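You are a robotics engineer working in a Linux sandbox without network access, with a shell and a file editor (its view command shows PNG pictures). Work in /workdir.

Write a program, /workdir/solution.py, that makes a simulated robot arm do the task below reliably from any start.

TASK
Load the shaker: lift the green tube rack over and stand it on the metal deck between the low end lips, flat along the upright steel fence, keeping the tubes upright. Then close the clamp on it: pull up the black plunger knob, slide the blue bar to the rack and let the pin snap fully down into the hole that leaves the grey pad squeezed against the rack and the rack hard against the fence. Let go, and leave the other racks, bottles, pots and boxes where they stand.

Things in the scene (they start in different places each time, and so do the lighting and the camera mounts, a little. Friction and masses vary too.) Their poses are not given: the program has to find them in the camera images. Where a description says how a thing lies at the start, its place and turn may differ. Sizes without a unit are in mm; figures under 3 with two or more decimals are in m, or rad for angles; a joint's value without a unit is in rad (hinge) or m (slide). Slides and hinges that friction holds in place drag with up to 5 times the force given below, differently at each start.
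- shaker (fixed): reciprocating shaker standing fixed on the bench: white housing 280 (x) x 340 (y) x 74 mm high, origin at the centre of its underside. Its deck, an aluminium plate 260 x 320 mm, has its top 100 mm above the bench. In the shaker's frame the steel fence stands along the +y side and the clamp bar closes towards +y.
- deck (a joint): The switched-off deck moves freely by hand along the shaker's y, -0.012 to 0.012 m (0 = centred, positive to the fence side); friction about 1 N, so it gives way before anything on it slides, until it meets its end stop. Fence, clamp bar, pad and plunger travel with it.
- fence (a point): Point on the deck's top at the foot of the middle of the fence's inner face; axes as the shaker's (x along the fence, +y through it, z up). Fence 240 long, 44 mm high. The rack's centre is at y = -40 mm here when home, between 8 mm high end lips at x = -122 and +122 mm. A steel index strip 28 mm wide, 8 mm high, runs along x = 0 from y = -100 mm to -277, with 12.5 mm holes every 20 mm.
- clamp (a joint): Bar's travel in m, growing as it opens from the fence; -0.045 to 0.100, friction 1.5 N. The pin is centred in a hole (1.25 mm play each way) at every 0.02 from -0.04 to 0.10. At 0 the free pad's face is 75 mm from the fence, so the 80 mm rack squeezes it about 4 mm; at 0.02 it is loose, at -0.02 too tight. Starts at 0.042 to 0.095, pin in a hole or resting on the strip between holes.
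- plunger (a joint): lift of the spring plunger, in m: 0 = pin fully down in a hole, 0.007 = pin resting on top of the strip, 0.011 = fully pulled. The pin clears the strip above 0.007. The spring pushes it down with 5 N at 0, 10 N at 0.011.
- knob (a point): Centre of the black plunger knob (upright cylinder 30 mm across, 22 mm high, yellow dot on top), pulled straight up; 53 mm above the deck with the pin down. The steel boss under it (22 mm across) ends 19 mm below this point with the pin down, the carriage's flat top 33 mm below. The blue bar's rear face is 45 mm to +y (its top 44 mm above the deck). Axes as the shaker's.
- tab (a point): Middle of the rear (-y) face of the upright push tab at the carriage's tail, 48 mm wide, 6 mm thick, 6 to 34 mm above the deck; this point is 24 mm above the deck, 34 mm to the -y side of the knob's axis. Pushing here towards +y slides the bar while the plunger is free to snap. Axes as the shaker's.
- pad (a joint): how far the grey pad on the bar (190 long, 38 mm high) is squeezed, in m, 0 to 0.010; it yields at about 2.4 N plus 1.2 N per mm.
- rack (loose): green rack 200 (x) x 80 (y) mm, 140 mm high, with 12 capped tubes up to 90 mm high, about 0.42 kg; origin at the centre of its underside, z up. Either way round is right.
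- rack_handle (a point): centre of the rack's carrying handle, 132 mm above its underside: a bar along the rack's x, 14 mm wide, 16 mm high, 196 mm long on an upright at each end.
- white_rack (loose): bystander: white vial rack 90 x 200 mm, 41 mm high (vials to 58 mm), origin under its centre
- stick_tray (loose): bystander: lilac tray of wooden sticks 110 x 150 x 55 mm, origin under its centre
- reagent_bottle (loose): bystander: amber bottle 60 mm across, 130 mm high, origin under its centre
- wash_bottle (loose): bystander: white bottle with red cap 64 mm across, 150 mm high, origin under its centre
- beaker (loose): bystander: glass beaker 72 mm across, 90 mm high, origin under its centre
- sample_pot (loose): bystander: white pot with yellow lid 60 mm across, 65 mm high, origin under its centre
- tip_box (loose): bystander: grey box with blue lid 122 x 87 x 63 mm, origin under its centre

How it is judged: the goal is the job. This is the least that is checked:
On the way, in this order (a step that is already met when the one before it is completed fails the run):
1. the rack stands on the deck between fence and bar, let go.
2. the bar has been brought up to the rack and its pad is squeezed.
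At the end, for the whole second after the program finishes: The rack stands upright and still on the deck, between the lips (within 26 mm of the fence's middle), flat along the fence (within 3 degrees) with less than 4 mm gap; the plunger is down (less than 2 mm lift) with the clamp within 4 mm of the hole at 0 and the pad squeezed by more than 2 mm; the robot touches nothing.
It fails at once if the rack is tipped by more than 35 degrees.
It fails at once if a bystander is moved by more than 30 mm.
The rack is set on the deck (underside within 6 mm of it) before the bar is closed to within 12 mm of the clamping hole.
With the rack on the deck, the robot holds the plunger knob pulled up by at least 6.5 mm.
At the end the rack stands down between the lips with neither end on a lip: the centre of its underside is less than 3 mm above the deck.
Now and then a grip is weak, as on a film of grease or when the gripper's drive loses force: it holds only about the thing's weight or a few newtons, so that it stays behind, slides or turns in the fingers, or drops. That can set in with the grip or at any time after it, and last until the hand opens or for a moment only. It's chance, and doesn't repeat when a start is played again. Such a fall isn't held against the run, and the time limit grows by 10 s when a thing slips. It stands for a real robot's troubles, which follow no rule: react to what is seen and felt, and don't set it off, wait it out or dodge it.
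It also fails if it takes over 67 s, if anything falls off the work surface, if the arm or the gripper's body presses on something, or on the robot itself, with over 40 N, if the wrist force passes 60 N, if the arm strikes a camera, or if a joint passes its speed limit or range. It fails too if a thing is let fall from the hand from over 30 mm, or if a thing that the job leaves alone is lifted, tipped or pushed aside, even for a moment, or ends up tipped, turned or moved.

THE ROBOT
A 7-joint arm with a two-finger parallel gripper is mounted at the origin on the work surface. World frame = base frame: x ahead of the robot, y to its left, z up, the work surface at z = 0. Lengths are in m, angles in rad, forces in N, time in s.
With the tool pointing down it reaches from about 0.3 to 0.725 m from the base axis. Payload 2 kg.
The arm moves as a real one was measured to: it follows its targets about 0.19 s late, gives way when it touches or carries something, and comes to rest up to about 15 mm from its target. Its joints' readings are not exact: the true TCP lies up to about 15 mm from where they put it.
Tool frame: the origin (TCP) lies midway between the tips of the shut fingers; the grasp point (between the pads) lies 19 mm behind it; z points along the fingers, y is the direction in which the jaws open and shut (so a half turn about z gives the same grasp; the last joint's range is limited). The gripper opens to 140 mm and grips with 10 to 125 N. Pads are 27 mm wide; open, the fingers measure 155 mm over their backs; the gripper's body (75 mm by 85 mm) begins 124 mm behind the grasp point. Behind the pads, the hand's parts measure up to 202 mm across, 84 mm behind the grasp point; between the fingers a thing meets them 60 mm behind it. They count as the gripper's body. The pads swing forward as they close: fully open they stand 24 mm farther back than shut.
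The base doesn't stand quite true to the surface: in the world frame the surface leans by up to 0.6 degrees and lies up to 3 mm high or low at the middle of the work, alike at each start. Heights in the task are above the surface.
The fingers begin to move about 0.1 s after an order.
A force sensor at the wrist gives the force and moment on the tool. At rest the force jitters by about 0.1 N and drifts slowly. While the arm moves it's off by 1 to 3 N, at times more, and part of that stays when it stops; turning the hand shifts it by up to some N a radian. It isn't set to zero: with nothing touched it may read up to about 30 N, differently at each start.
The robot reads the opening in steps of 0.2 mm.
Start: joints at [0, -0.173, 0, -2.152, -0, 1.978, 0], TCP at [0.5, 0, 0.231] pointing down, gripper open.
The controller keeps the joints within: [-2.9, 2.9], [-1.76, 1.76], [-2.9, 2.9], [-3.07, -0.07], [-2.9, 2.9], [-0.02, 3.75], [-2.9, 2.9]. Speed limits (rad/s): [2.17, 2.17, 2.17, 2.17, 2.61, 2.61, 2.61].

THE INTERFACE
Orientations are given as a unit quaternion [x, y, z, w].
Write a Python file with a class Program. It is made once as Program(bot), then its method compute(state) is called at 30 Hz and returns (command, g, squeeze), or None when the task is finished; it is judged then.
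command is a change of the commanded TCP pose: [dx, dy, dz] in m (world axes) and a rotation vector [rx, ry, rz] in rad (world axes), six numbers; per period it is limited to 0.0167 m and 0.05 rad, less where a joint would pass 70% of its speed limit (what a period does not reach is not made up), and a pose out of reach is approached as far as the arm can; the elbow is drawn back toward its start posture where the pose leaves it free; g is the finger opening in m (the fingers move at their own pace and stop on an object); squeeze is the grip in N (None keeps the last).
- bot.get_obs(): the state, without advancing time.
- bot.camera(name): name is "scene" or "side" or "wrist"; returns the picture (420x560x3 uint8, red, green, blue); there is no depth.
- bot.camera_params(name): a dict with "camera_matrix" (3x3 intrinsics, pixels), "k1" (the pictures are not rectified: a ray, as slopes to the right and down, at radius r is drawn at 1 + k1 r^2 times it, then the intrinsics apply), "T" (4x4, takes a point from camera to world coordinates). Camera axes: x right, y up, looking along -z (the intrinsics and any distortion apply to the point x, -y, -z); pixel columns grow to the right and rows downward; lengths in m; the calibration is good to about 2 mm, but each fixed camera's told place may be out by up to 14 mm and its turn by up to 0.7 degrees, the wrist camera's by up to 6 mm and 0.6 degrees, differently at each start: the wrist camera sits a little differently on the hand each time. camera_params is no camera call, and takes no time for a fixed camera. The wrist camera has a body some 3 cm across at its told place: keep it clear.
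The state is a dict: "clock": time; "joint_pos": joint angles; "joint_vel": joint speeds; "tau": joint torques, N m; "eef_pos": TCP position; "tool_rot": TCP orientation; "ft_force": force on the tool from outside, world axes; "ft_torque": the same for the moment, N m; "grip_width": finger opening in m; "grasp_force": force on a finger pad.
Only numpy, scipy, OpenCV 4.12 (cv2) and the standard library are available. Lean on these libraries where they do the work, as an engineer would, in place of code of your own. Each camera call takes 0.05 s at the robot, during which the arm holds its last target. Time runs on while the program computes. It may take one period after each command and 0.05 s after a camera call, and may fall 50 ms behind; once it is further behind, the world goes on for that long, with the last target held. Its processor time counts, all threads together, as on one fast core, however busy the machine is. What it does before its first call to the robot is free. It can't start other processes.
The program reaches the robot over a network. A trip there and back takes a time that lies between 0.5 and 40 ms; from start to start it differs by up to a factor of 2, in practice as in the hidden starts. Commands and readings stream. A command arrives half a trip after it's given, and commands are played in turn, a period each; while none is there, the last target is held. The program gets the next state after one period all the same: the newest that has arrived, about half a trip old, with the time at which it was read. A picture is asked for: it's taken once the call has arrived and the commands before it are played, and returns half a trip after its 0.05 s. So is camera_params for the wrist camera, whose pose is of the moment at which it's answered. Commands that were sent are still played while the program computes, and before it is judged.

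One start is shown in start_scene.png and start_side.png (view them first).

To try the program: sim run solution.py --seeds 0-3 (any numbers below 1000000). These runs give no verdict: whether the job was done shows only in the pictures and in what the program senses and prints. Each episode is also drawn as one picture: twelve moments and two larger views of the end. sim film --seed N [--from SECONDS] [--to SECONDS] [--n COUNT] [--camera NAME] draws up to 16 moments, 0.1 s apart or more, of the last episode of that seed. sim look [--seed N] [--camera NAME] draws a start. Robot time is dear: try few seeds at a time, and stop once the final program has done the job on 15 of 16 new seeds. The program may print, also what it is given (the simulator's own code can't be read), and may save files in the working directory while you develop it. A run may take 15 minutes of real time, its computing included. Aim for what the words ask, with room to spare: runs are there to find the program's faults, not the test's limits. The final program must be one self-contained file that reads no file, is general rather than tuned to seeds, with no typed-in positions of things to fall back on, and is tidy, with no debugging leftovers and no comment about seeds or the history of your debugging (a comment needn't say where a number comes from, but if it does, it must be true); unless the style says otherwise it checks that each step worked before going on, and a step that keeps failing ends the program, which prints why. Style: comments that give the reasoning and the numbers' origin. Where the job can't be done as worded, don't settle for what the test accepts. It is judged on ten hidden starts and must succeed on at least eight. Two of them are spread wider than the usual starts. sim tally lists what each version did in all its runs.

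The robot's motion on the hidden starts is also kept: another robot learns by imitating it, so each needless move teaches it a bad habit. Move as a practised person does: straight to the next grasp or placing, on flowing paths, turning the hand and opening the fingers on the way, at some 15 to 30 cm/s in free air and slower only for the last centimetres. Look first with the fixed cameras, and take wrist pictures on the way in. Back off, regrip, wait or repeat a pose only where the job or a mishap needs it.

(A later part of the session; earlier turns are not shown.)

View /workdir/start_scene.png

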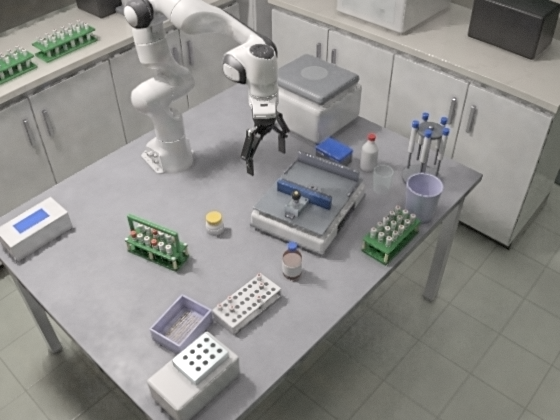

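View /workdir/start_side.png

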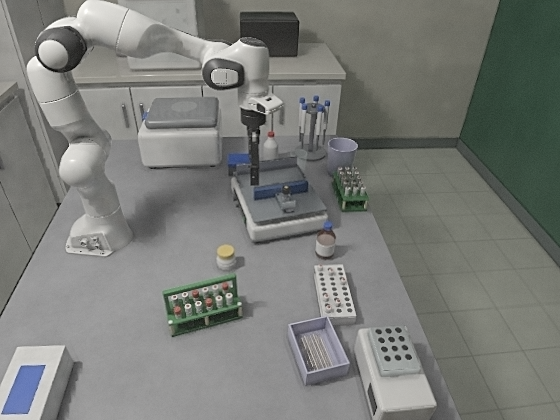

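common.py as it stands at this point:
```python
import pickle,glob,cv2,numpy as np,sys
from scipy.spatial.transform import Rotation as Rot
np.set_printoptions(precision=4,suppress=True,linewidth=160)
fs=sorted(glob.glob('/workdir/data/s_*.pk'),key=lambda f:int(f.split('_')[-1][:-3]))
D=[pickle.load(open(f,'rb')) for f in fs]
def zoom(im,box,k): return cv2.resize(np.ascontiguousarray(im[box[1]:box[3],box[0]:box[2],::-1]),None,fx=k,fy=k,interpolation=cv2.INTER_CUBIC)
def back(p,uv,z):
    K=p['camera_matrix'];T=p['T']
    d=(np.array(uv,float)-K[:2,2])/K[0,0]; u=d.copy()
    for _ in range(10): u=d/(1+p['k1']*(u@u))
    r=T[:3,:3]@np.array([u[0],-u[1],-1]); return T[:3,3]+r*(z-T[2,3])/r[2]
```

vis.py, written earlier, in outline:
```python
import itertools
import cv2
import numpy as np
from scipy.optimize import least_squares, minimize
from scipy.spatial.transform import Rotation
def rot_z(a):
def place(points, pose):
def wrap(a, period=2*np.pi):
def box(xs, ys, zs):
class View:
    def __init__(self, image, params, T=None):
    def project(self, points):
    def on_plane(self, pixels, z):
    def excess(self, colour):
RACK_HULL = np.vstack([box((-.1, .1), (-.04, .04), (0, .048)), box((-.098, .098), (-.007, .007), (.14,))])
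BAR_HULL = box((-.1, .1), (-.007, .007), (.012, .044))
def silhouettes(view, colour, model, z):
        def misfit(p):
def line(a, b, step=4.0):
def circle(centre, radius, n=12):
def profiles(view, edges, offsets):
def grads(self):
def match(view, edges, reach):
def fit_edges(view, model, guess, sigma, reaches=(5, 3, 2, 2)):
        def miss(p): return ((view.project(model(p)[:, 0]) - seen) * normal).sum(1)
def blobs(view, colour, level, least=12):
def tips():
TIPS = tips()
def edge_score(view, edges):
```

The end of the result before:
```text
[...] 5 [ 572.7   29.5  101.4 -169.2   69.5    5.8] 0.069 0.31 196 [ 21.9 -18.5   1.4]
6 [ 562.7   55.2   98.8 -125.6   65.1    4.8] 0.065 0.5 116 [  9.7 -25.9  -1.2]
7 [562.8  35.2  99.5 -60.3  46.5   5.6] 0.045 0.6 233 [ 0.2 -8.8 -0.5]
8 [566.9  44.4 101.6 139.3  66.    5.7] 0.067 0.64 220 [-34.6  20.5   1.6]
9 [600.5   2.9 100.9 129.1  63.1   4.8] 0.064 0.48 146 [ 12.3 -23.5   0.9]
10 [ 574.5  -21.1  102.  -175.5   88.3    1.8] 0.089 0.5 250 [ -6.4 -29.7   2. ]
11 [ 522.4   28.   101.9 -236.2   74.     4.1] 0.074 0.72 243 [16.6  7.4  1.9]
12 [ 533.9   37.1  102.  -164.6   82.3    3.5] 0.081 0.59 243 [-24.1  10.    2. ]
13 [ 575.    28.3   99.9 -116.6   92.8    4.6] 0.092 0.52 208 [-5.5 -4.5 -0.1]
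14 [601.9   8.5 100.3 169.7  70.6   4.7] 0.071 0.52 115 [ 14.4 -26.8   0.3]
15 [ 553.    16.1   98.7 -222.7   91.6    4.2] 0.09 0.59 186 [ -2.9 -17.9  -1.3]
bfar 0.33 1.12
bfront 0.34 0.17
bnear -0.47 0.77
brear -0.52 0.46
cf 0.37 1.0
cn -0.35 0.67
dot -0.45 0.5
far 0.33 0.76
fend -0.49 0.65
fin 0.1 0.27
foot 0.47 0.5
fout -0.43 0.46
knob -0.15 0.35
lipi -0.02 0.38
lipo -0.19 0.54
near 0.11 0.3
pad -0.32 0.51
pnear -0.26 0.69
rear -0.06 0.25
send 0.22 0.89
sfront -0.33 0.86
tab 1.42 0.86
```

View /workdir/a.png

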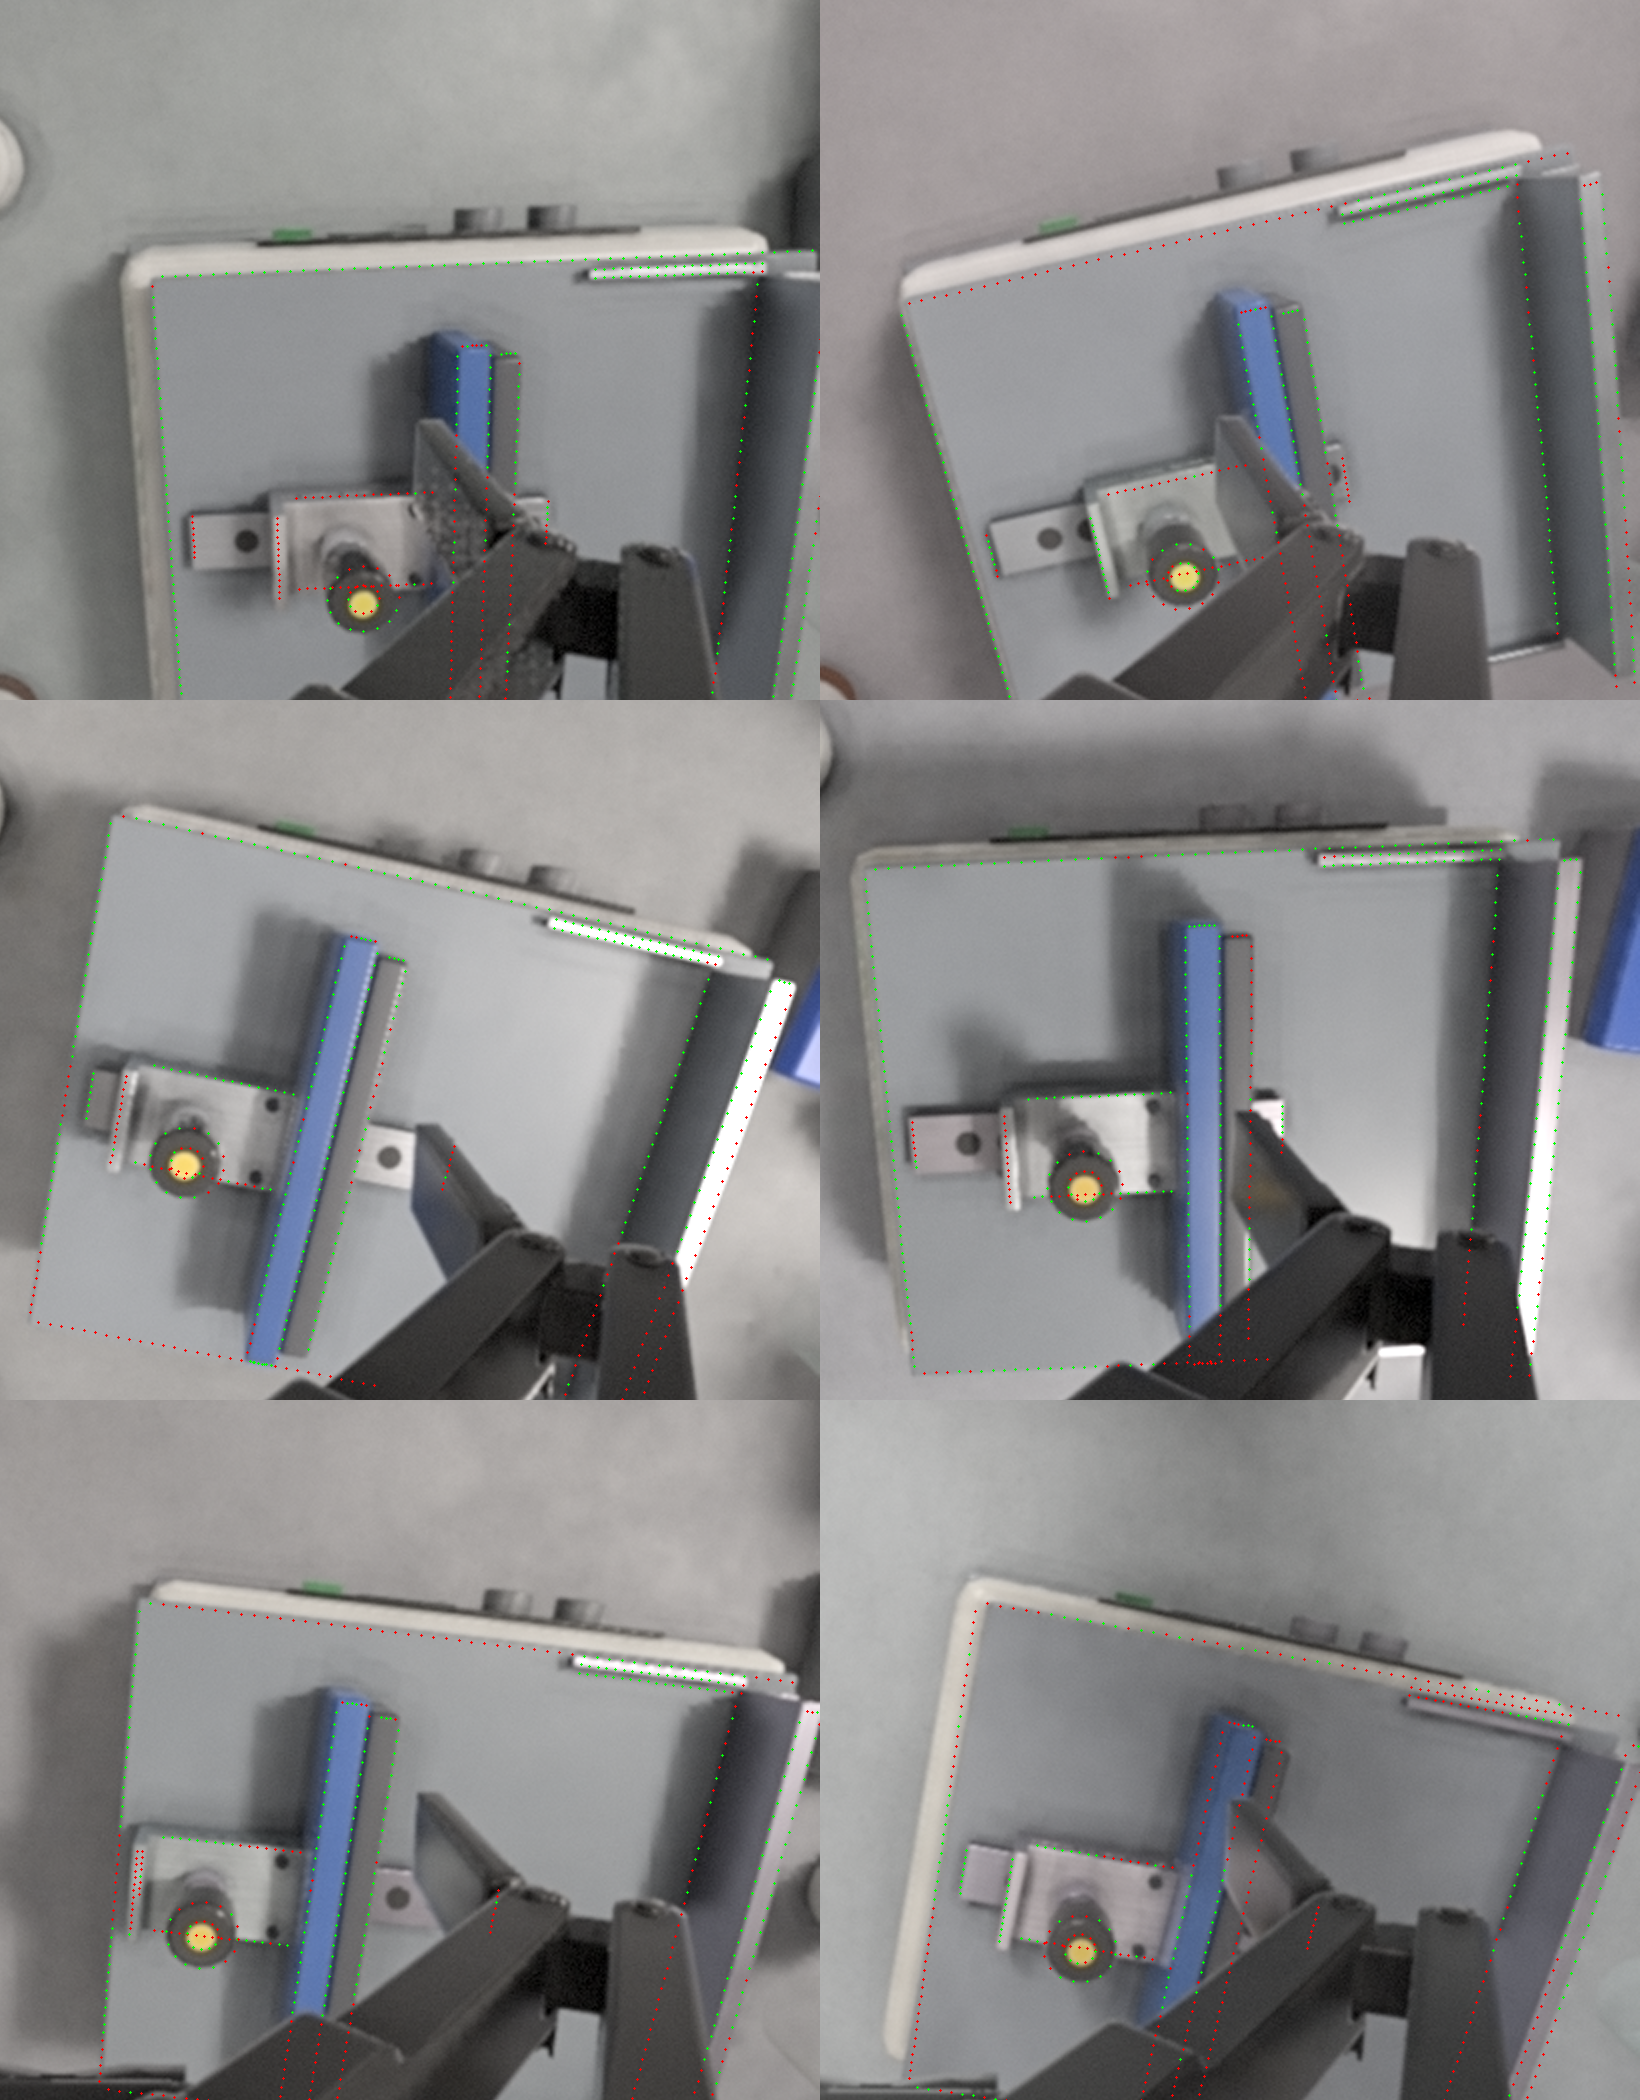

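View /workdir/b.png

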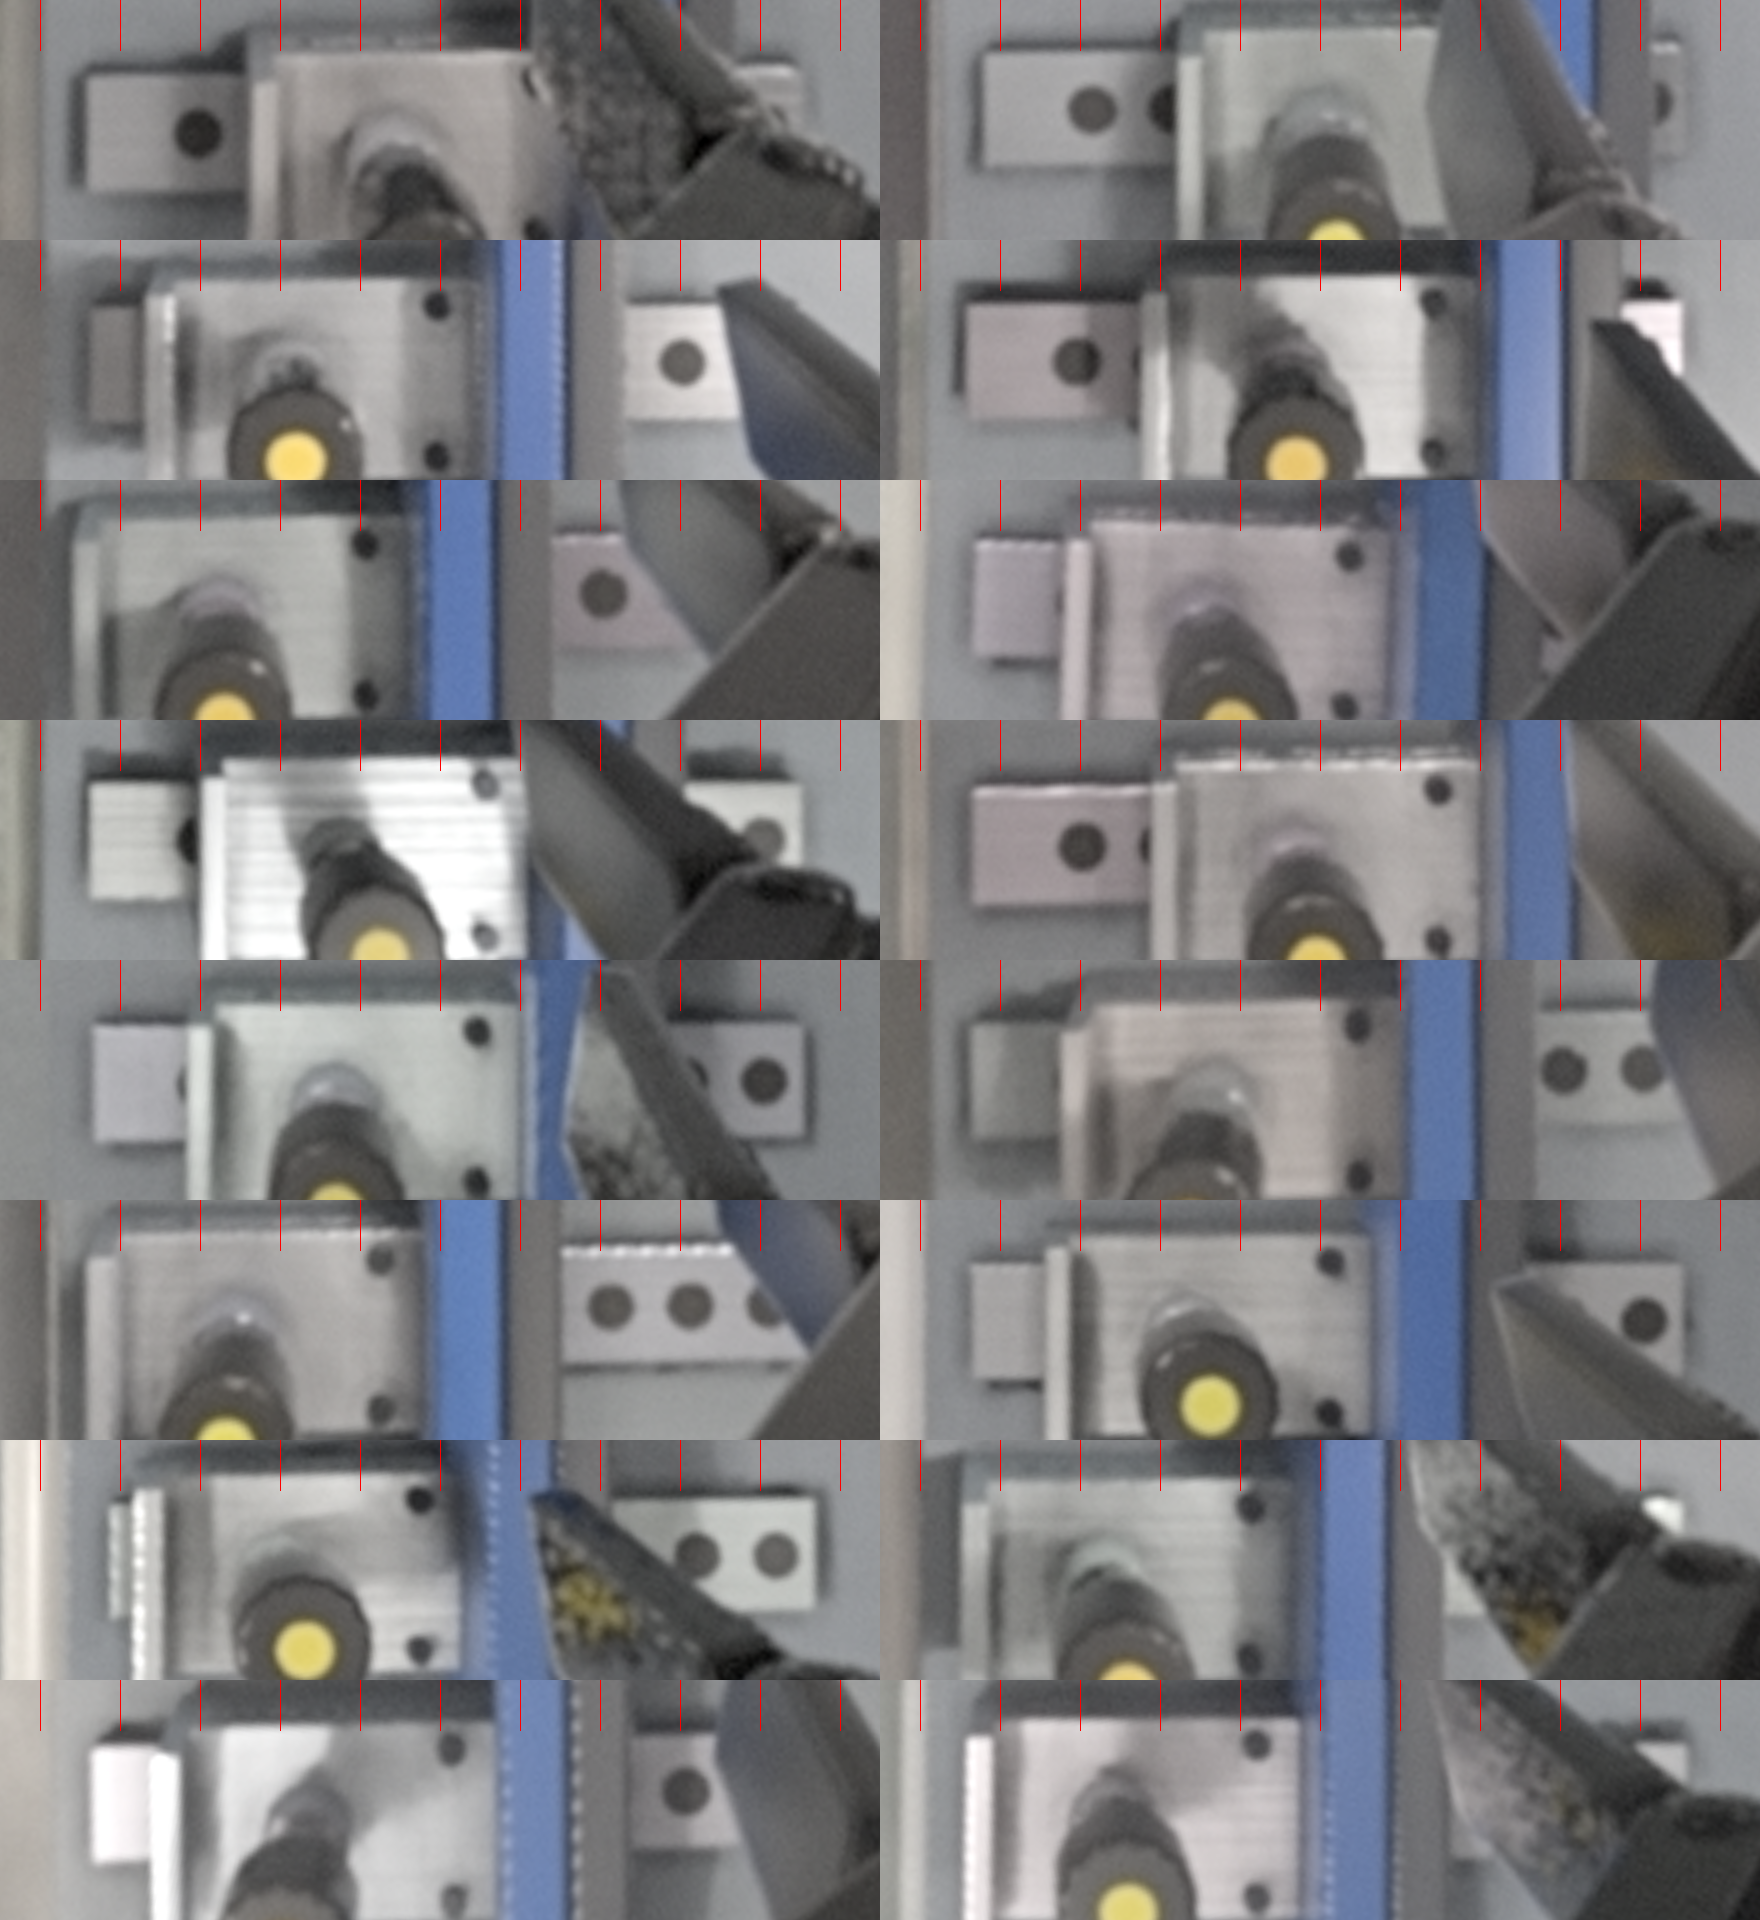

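```bash
cd /workdir; cat vis.py > probe1.py; cat >> probe1.py <<'E'
import pickle,os
class Program:
    def __init__(s,bot):
        s.bot=bot;s.log=[];s.pics=[];s.gen=s.run();s.g=.14;s.cmd=None
    def compute(s,st):
        s.st=st
        if s.cmd is None: s.cmd=np.array([.5,0,.231,0]); s.ref=s.cmd.copy()
        try: next(s.gen)
        except StopIteration:
            pickle.dump((s.log,s.pics),open('/workdir/data/p1_%d.pk'%os.getpid(),'wb'));print(os.getpid());return None
        d=s.ref-s.cmd;s.cmd=s.ref.copy();s.log.append(dict(st,cmd=s.cmd.copy()))
        return [*d[:3],0,0,d[3]],s.g,40
    def pic(s):
        a=s.bot.get_obs();im=s.bot.camera('wrist');b=s.bot.get_obs();p=s.bot.camera_params('wrist');c=s.bot.get_obs()
        s.pics.append((im,p,a,b,c));print(s.st['clock'],a['clock'],b['clock'],c['clock'])
    def go(s,goal,T,pics=(),wait=25):
        a=s.ref.copy();n=int(T*30)
        for i in range(1,n+1):
            u=i/n;s.ref=a+(np.array(goal)-a)*(10*u**3-15*u**4+6*u**5)
            if i in [int(p*n) for p in pics]: s.pic()
            yield
        for i in range(wait): yield
        s.pic()
    def run(s):
        V=[View(s.bot.camera(c),s.bot.camera_params(c)) for c in ('scene','side')]
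        s.pic()
        r=silhouettes(V[1],'green',RACK_HULL,0)[0][1];b=silhouettes(V[0],'blue',BAR_HULL,.1)[0][1]
        print(r,b);s.g=.07
        yield from s.go([r[0],r[1],.22,r[3]],1.8,(.8,))
        yield from s.go([r[0],r[1],.17,r[3]],.7)
        s.g=.014
        yield from s.go([*place([0,-.15,.21],b),b[3]],1.8)
        yield from s.go([*place([0,.1,.21],b),b[3]],1.4,(.3,.6,.9))
        s.g=.05
        yield from s.go([*place([0,-.05,.13],b),b[3]],1.2,(.7,))
E
sim run probe1.py --seeds 2,4 || sim run probe1.py --seeds 2-3
```

```text
seed 2: ran (14.08 s, 0.06 s of it while the program computed)
  peaks (forces smoothed over 0.04 s; joint_speed as a share of its limit): {'wrist_N': 3.11, 'joint_speed': 0.25}
  printed:
    0.0 0.1667 0.25 0.2917
    [ 0.54956045 -0.31522111  0.         -0.22698896] [ 0.53108691  0.08076427  0.1        -0.19173905]
    1.75 1.75 1.8417 1.8833
    3.1167 3.1167 3.2167 3.25
    4.7833 4.7833 4.875 4.9167
    7.55 7.55 7.65 7.6917
    8.0583 8.0583 8.15 8.1917
    8.625 8.625 8.7167 8.7583
    9.1583 9.1583 9.2583 9.2917
    10.325 10.325 10.4167 10.4583
    11.2583 11.2583 11.3583 11.4
    12.6333 12.6333 12.725 12.7667
    3518
seed 4: ran (14.02 s)
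  peaks (forces smoothed over 0.04 s; joint_speed as a share of its limit): {'wrist_N': 3.09, 'joint_speed': 0.37}
  printed:
    0.0 0.1667 0.25 0.2917
    [ 0.5481025  -0.39985199  0.         -0.57267244] [ 0.55962389  0.09922268  0.1        -0.17946786]
    1.6917 1.6917 1.7833 1.825
    3.0583 3.0583 3.1583 3.1917
    4.725 4.725 4.8167 4.8583
    7.4917 7.4917 7.5917 7.6333
    8.0 8.0 8.0917 8.1333
    8.5667 8.5667 8.6583 8.7
    9.1 9.1 9.2 9.2333
    10.2667 10.2667 10.3583 10.4
    11.2 11.2 11.3 11.3417
    12.575 12.575 12.6667 12.7083
    3516
seed 2 drawn, picture: /workdir/pics/film_18_2.png
seed 4 drawn, picture: /workdir/pics/film_18_4.png
2 run
```

```bash
cd /workdir; cat >> common.py <<'E'
def plot(t,series,fn,W=1800,H=220):
    rows=[];cols=[(0,0,255),(0,160,0),(255,0,0),(0,0,0),(200,0,200),(0,160,200)]
    for name,Y in series:
        Y=np.array(Y,float).reshape(len(t),-1);im=np.full((H,W,3),255,np.uint8);lo,hi=np.nanmin(Y),np.nanmax(Y)+1e-9
        X=lambda x:(60+(x-t[0])/(t[-1]-t[0])*(W-70)); Yp=lambda y:H-15-(y-lo)/(hi-lo)*(H-30)
        for s in np.arange(np.ceil(t[0]),t[-1],1 if t[-1]-t[0]>9 else .5): cv2.line(im,(int(X(s)),0),(int(X(s)),H),(220,220,220));cv2.putText(im,'%g'%s,(int(X(s)),H-3),0,.4,(0,0,0))
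        st=10**np.floor(np.log10((hi-lo)/2));st*=1 if (hi-lo)/st<8 else 2
        for y in np.arange(np.ceil(lo/st)*st,hi,st): cv2.line(im,(60,int(Yp(y))),(W,int(Yp(y))),(220,220,220));cv2.putText(im,'%.4g'%y,(2,int(Yp(y))+4),0,.4,(0,0,0))
        for k in range(Y.shape[1]): cv2.polylines(im,[np.stack([X(np.array(t)),Yp(Y[:,k])],1).astype(np.int32)],False,cols[k],1,cv2.LINE_AA)
        cv2.putText(im,name,(70,14),0,.5,(0,0,0));im[-1]=0;rows.append(im)
    cv2.imwrite(fn,np.vstack(rows))
E
python3 - <<'E'
from common import *
log,pics=pickle.load(open('data/p1_3516.pk','rb'))
A=lambda k:np.array([l[k] for l in log]);t=A('clock');c=A('cmd');p=A('eef_pos')
cd=np.stack([np.interp(t-.21,t,c[:,i]) for i in range(4)],1)
re=np.array([(Rot.from_quat(q)*(Rot.from_euler('z',y)*Rot.from_euler('x',np.pi)).inv()).as_rotvec() for q,y in zip(A('tool_rot'),cd[:,3])])
plot(t,[('cmd',c),('err mm',(p-cd[:,:3])*1e3),('rot err deg',np.degrees(re)),('F',A('ft_force')-A('ft_force')[0]),('M',A('ft_torque')),('w',A('grip_width'))],'a.png')
cv2.imwrite('b.png',np.vstack([np.hstack([x[0][...,::-1] for x in pics[i:i+3]]) for i in (1,4,7)]))
for im,pp,a,b,c in pics:
    R=Rot.from_quat(c['tool_rot']).as_matrix();print(R.T@(pp['T'][:3,3]-c['eef_pos']),a['eef_pos'],b['eef_pos'],c['eef_pos'])
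E
```

View /workdir/a.png

View /workdir/b.png

```text
[-0.0722 -0.0242 -0.2232] [ 0.4992 -0.      0.2301] [ 0.4992 -0.      0.2301] [ 0.4992 -0.      0.2301]
[-0.0737 -0.0257 -0.2234] [ 0.5262 -0.3075  0.2211] [ 0.5296 -0.3364  0.2194] [ 0.5311 -0.3477  0.2186]
[-0.0722 -0.0242 -0.2232] [ 0.548  -0.3987  0.216 ] [ 0.5484 -0.3983  0.2159] [ 0.5485 -0.3982  0.2159]
[-0.0722 -0.0242 -0.2232] [ 0.546  -0.3952  0.1657] [ 0.546  -0.3952  0.1656] [ 0.546  -0.3952  0.1656]
[-0.0722 -0.0242 -0.2232] [ 0.5397 -0.0487  0.3067] [ 0.5397 -0.0486  0.3067] [ 0.5397 -0.0486  0.3067]
[-0.0722 -0.0242 -0.2232] [ 0.5399 -0.046   0.3067] [ 0.5404 -0.0402  0.3068] [ 0.5407 -0.0361  0.3068]
[-0.0721 -0.0213 -0.2232] [0.5454 0.0309 0.3063] [0.5494 0.0625 0.3064] [0.5514 0.0776 0.3064]
[-0.0722 -0.0242 -0.2232] [0.5654 0.1536 0.3057] [0.5686 0.1747 0.3057] [0.5694 0.1807 0.3055]
[-0.0722 -0.0242 -0.2232] [0.5768 0.1974 0.3054] [0.5769 0.1972 0.3053] [0.577  0.1971 0.3053]
[-0.0723 -0.0261 -0.2242] [0.5725 0.1299 0.269 ] [0.5692 0.1047 0.2567] [0.5674 0.0947 0.2519]
[-0.0722 -0.0242 -0.2232] [0.5503 0.0459 0.2262] [0.5503 0.0459 0.2262] [0.5503 0.0459 0.2262]
```

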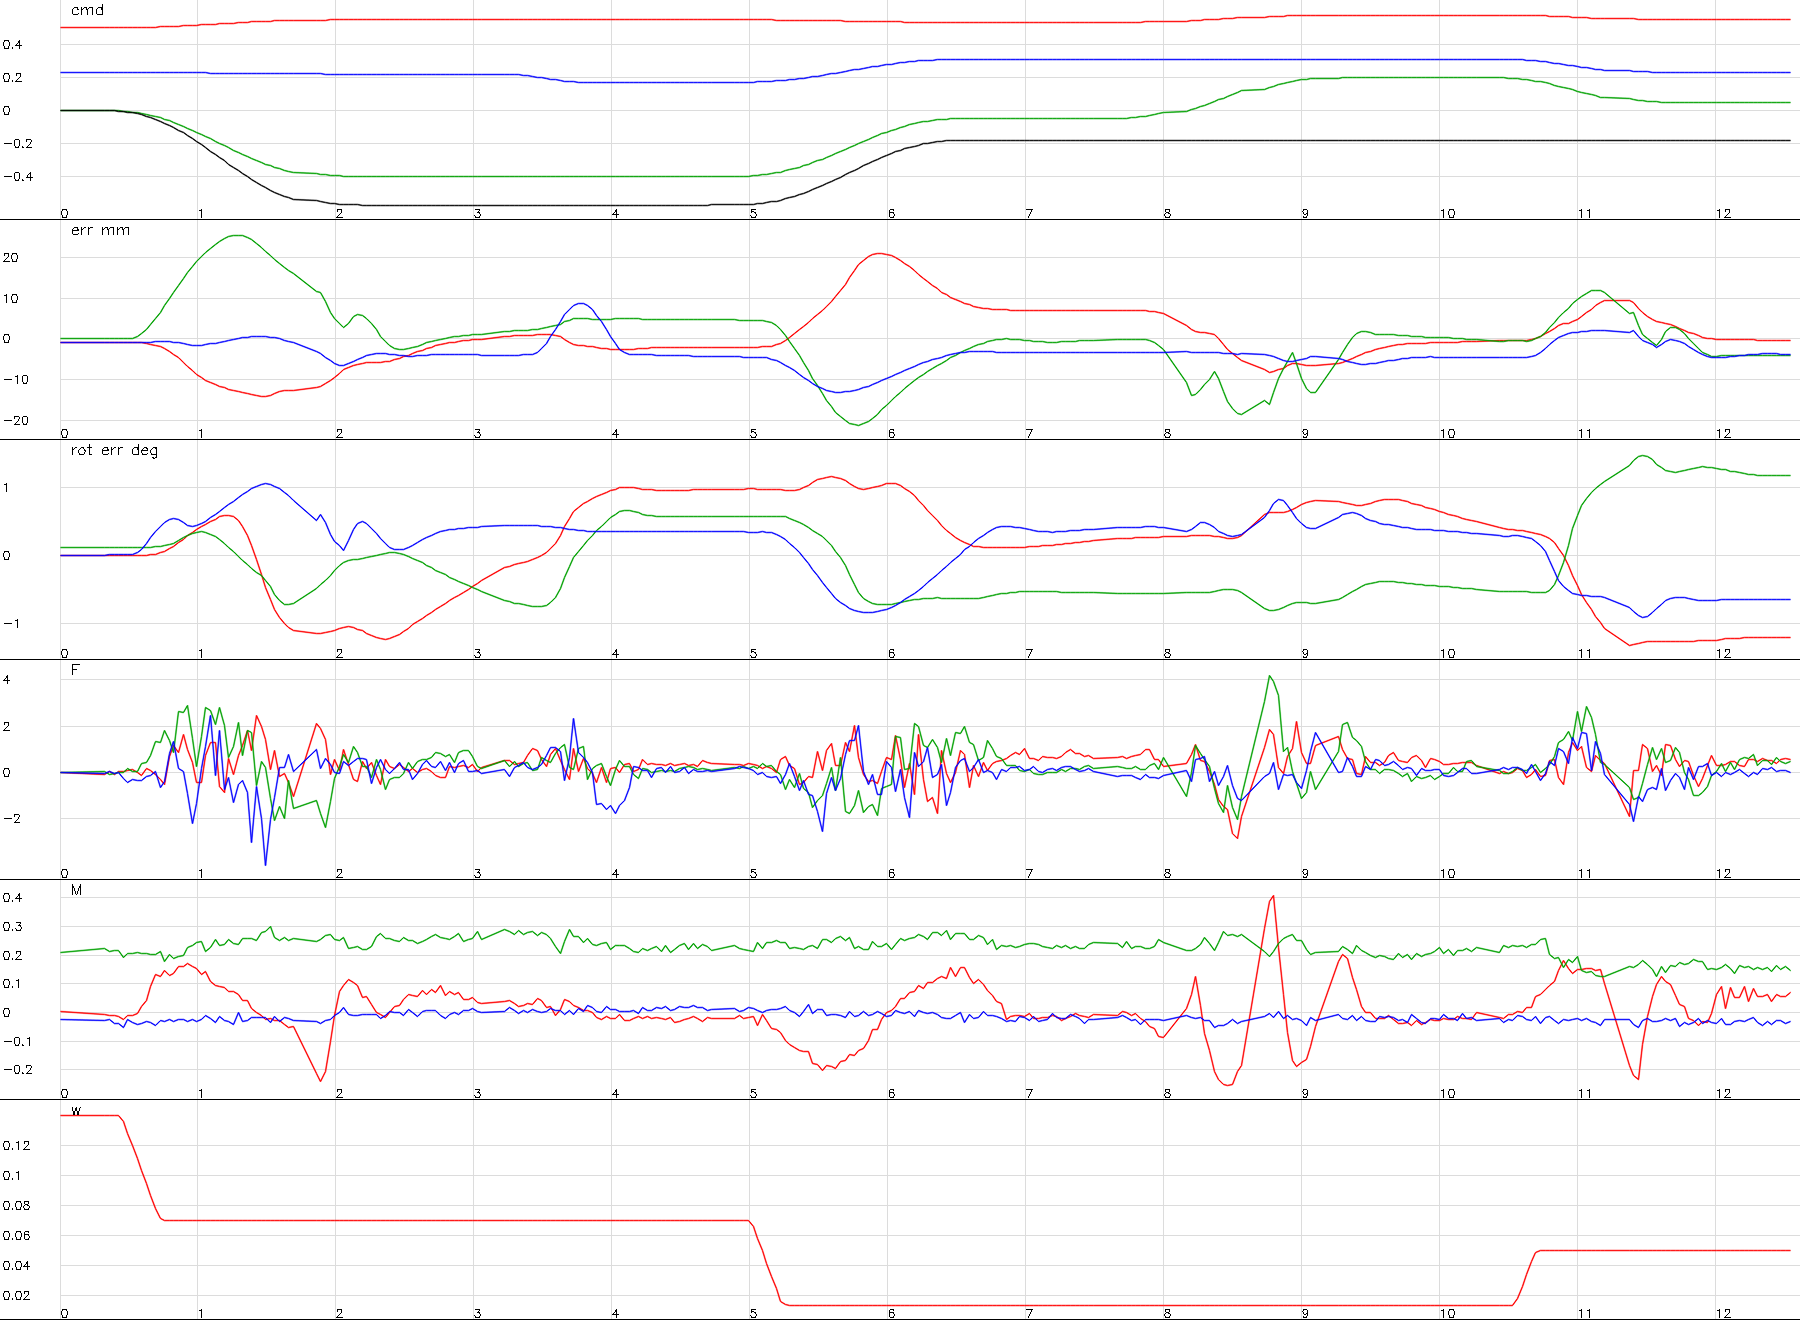

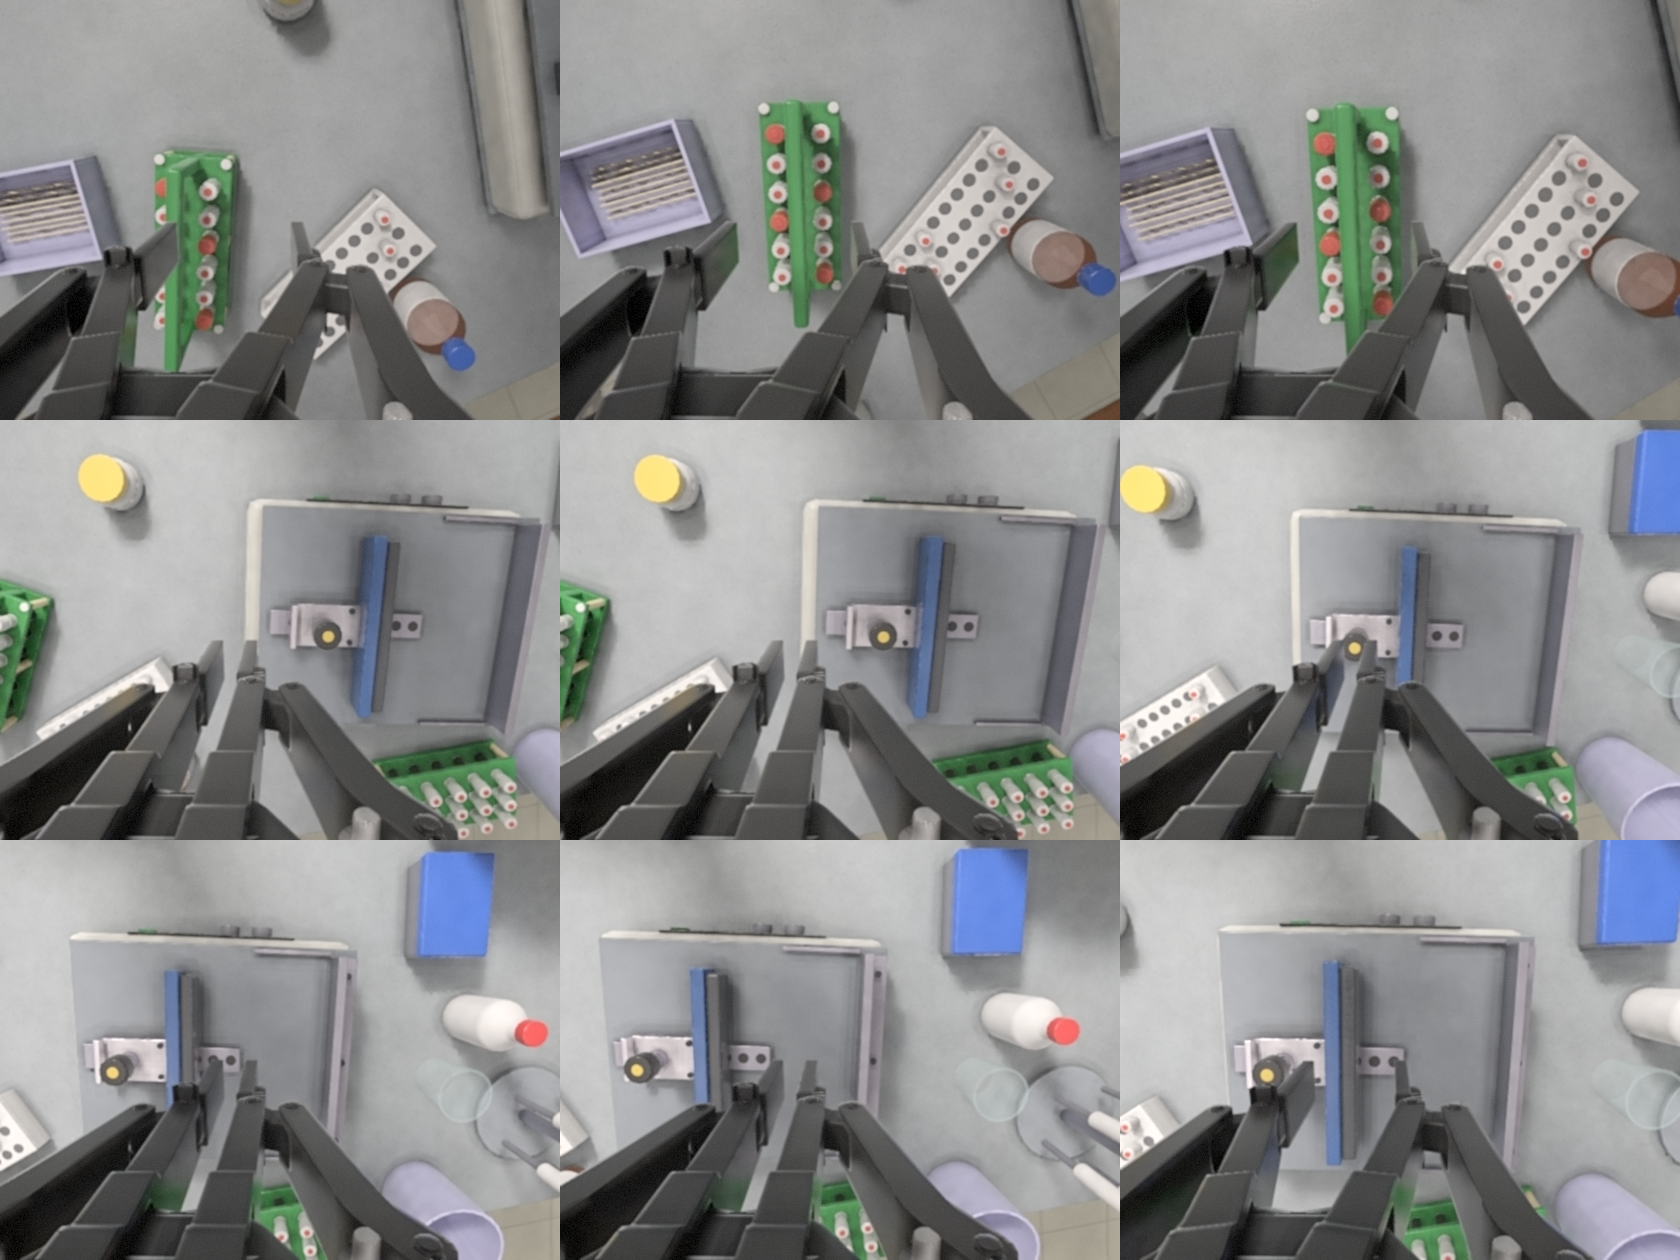

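```bash
cd /workdir; python3 - <<'E'
from common import *
from vis import *
np.set_printoptions(precision=1)
ims=[]
for f in ('3516','3518'):
    log,pics=pickle.load(open('data/p1_%s.pk'%f,'rb'))
    V=[View(p[0],p[1]) for p in pics]
    ims.append(zoom(V[3].image,(160,80,320,360),5))
    for k in (2,3):
        c,a=blobs(V[k],'red',.12,6);w=V[k].on_plane(c,.086);m=np.linalg.norm(w[:,:2]-pics[3][2]['eef_pos'][:2],axis=1)<.1
        w=w[m];o=w.mean(0);u=np.linalg.svd(w-o)[2];q=(w-o)@u.T
        print(np.c_[q[:,:2]*1e3,a[m]][np.argsort(q[:,0]+np.sign(q[:,1]))].T)
cv2.imwrite('a.png',np.hstack(ims))
E
```

View /workdir/a.png

```text
[[-70.2 -42.3 -15.1  14.5  42.8  67.9 -70.5 -42.  -13.6  13.2  43.4  71.9]
 [-20.6 -20.8 -21.9 -21.2 -21.1 -22.   21.1  21.5  21.5  20.7  21.4  21.3]
 [ 83.   71.  269.   60.   60.  279.  303.   77.   72.  312.   65.   58. ]]
[[-70.4 -42.2 -15.3  14.5  43.1  67.7 -70.5 -42.  -13.4  12.9  43.6  72.1]
 [-20.7 -20.8 -21.9 -21.  -21.2 -22.2  21.3  21.6  21.3  20.8  21.5  21.4]
 [108.   99.  373.   80.   83.  414.  400.  107.  106.  411.   96.   83. ]]
[[-71.3 -42.5 -13.7  13.5  43.5  72.3 -71.1 -42.5 -14.9  14.6  43.4  68.7]
 [-22.  -21.7 -21.5 -21.8 -21.6 -21.6  21.5  21.5  22.   21.4  21.4  22.4]
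 [283.   80.   61.  249.   66.   60.   74.   81.  300.   64.   68.  299. ]]
[[-71.4 -42.6 -13.8  13.6  43.8  72.4 -71.2 -42.5 -15.1  14.9  43.5  68.4]
 [-22.6 -21.5 -21.4 -22.2 -21.6 -21.7  21.6  21.7  22.5  21.4  21.5  22.4]
 [345.  102.   89.  303.   87.   77.  103.  102.  409.   91.   89.  427. ]]
```

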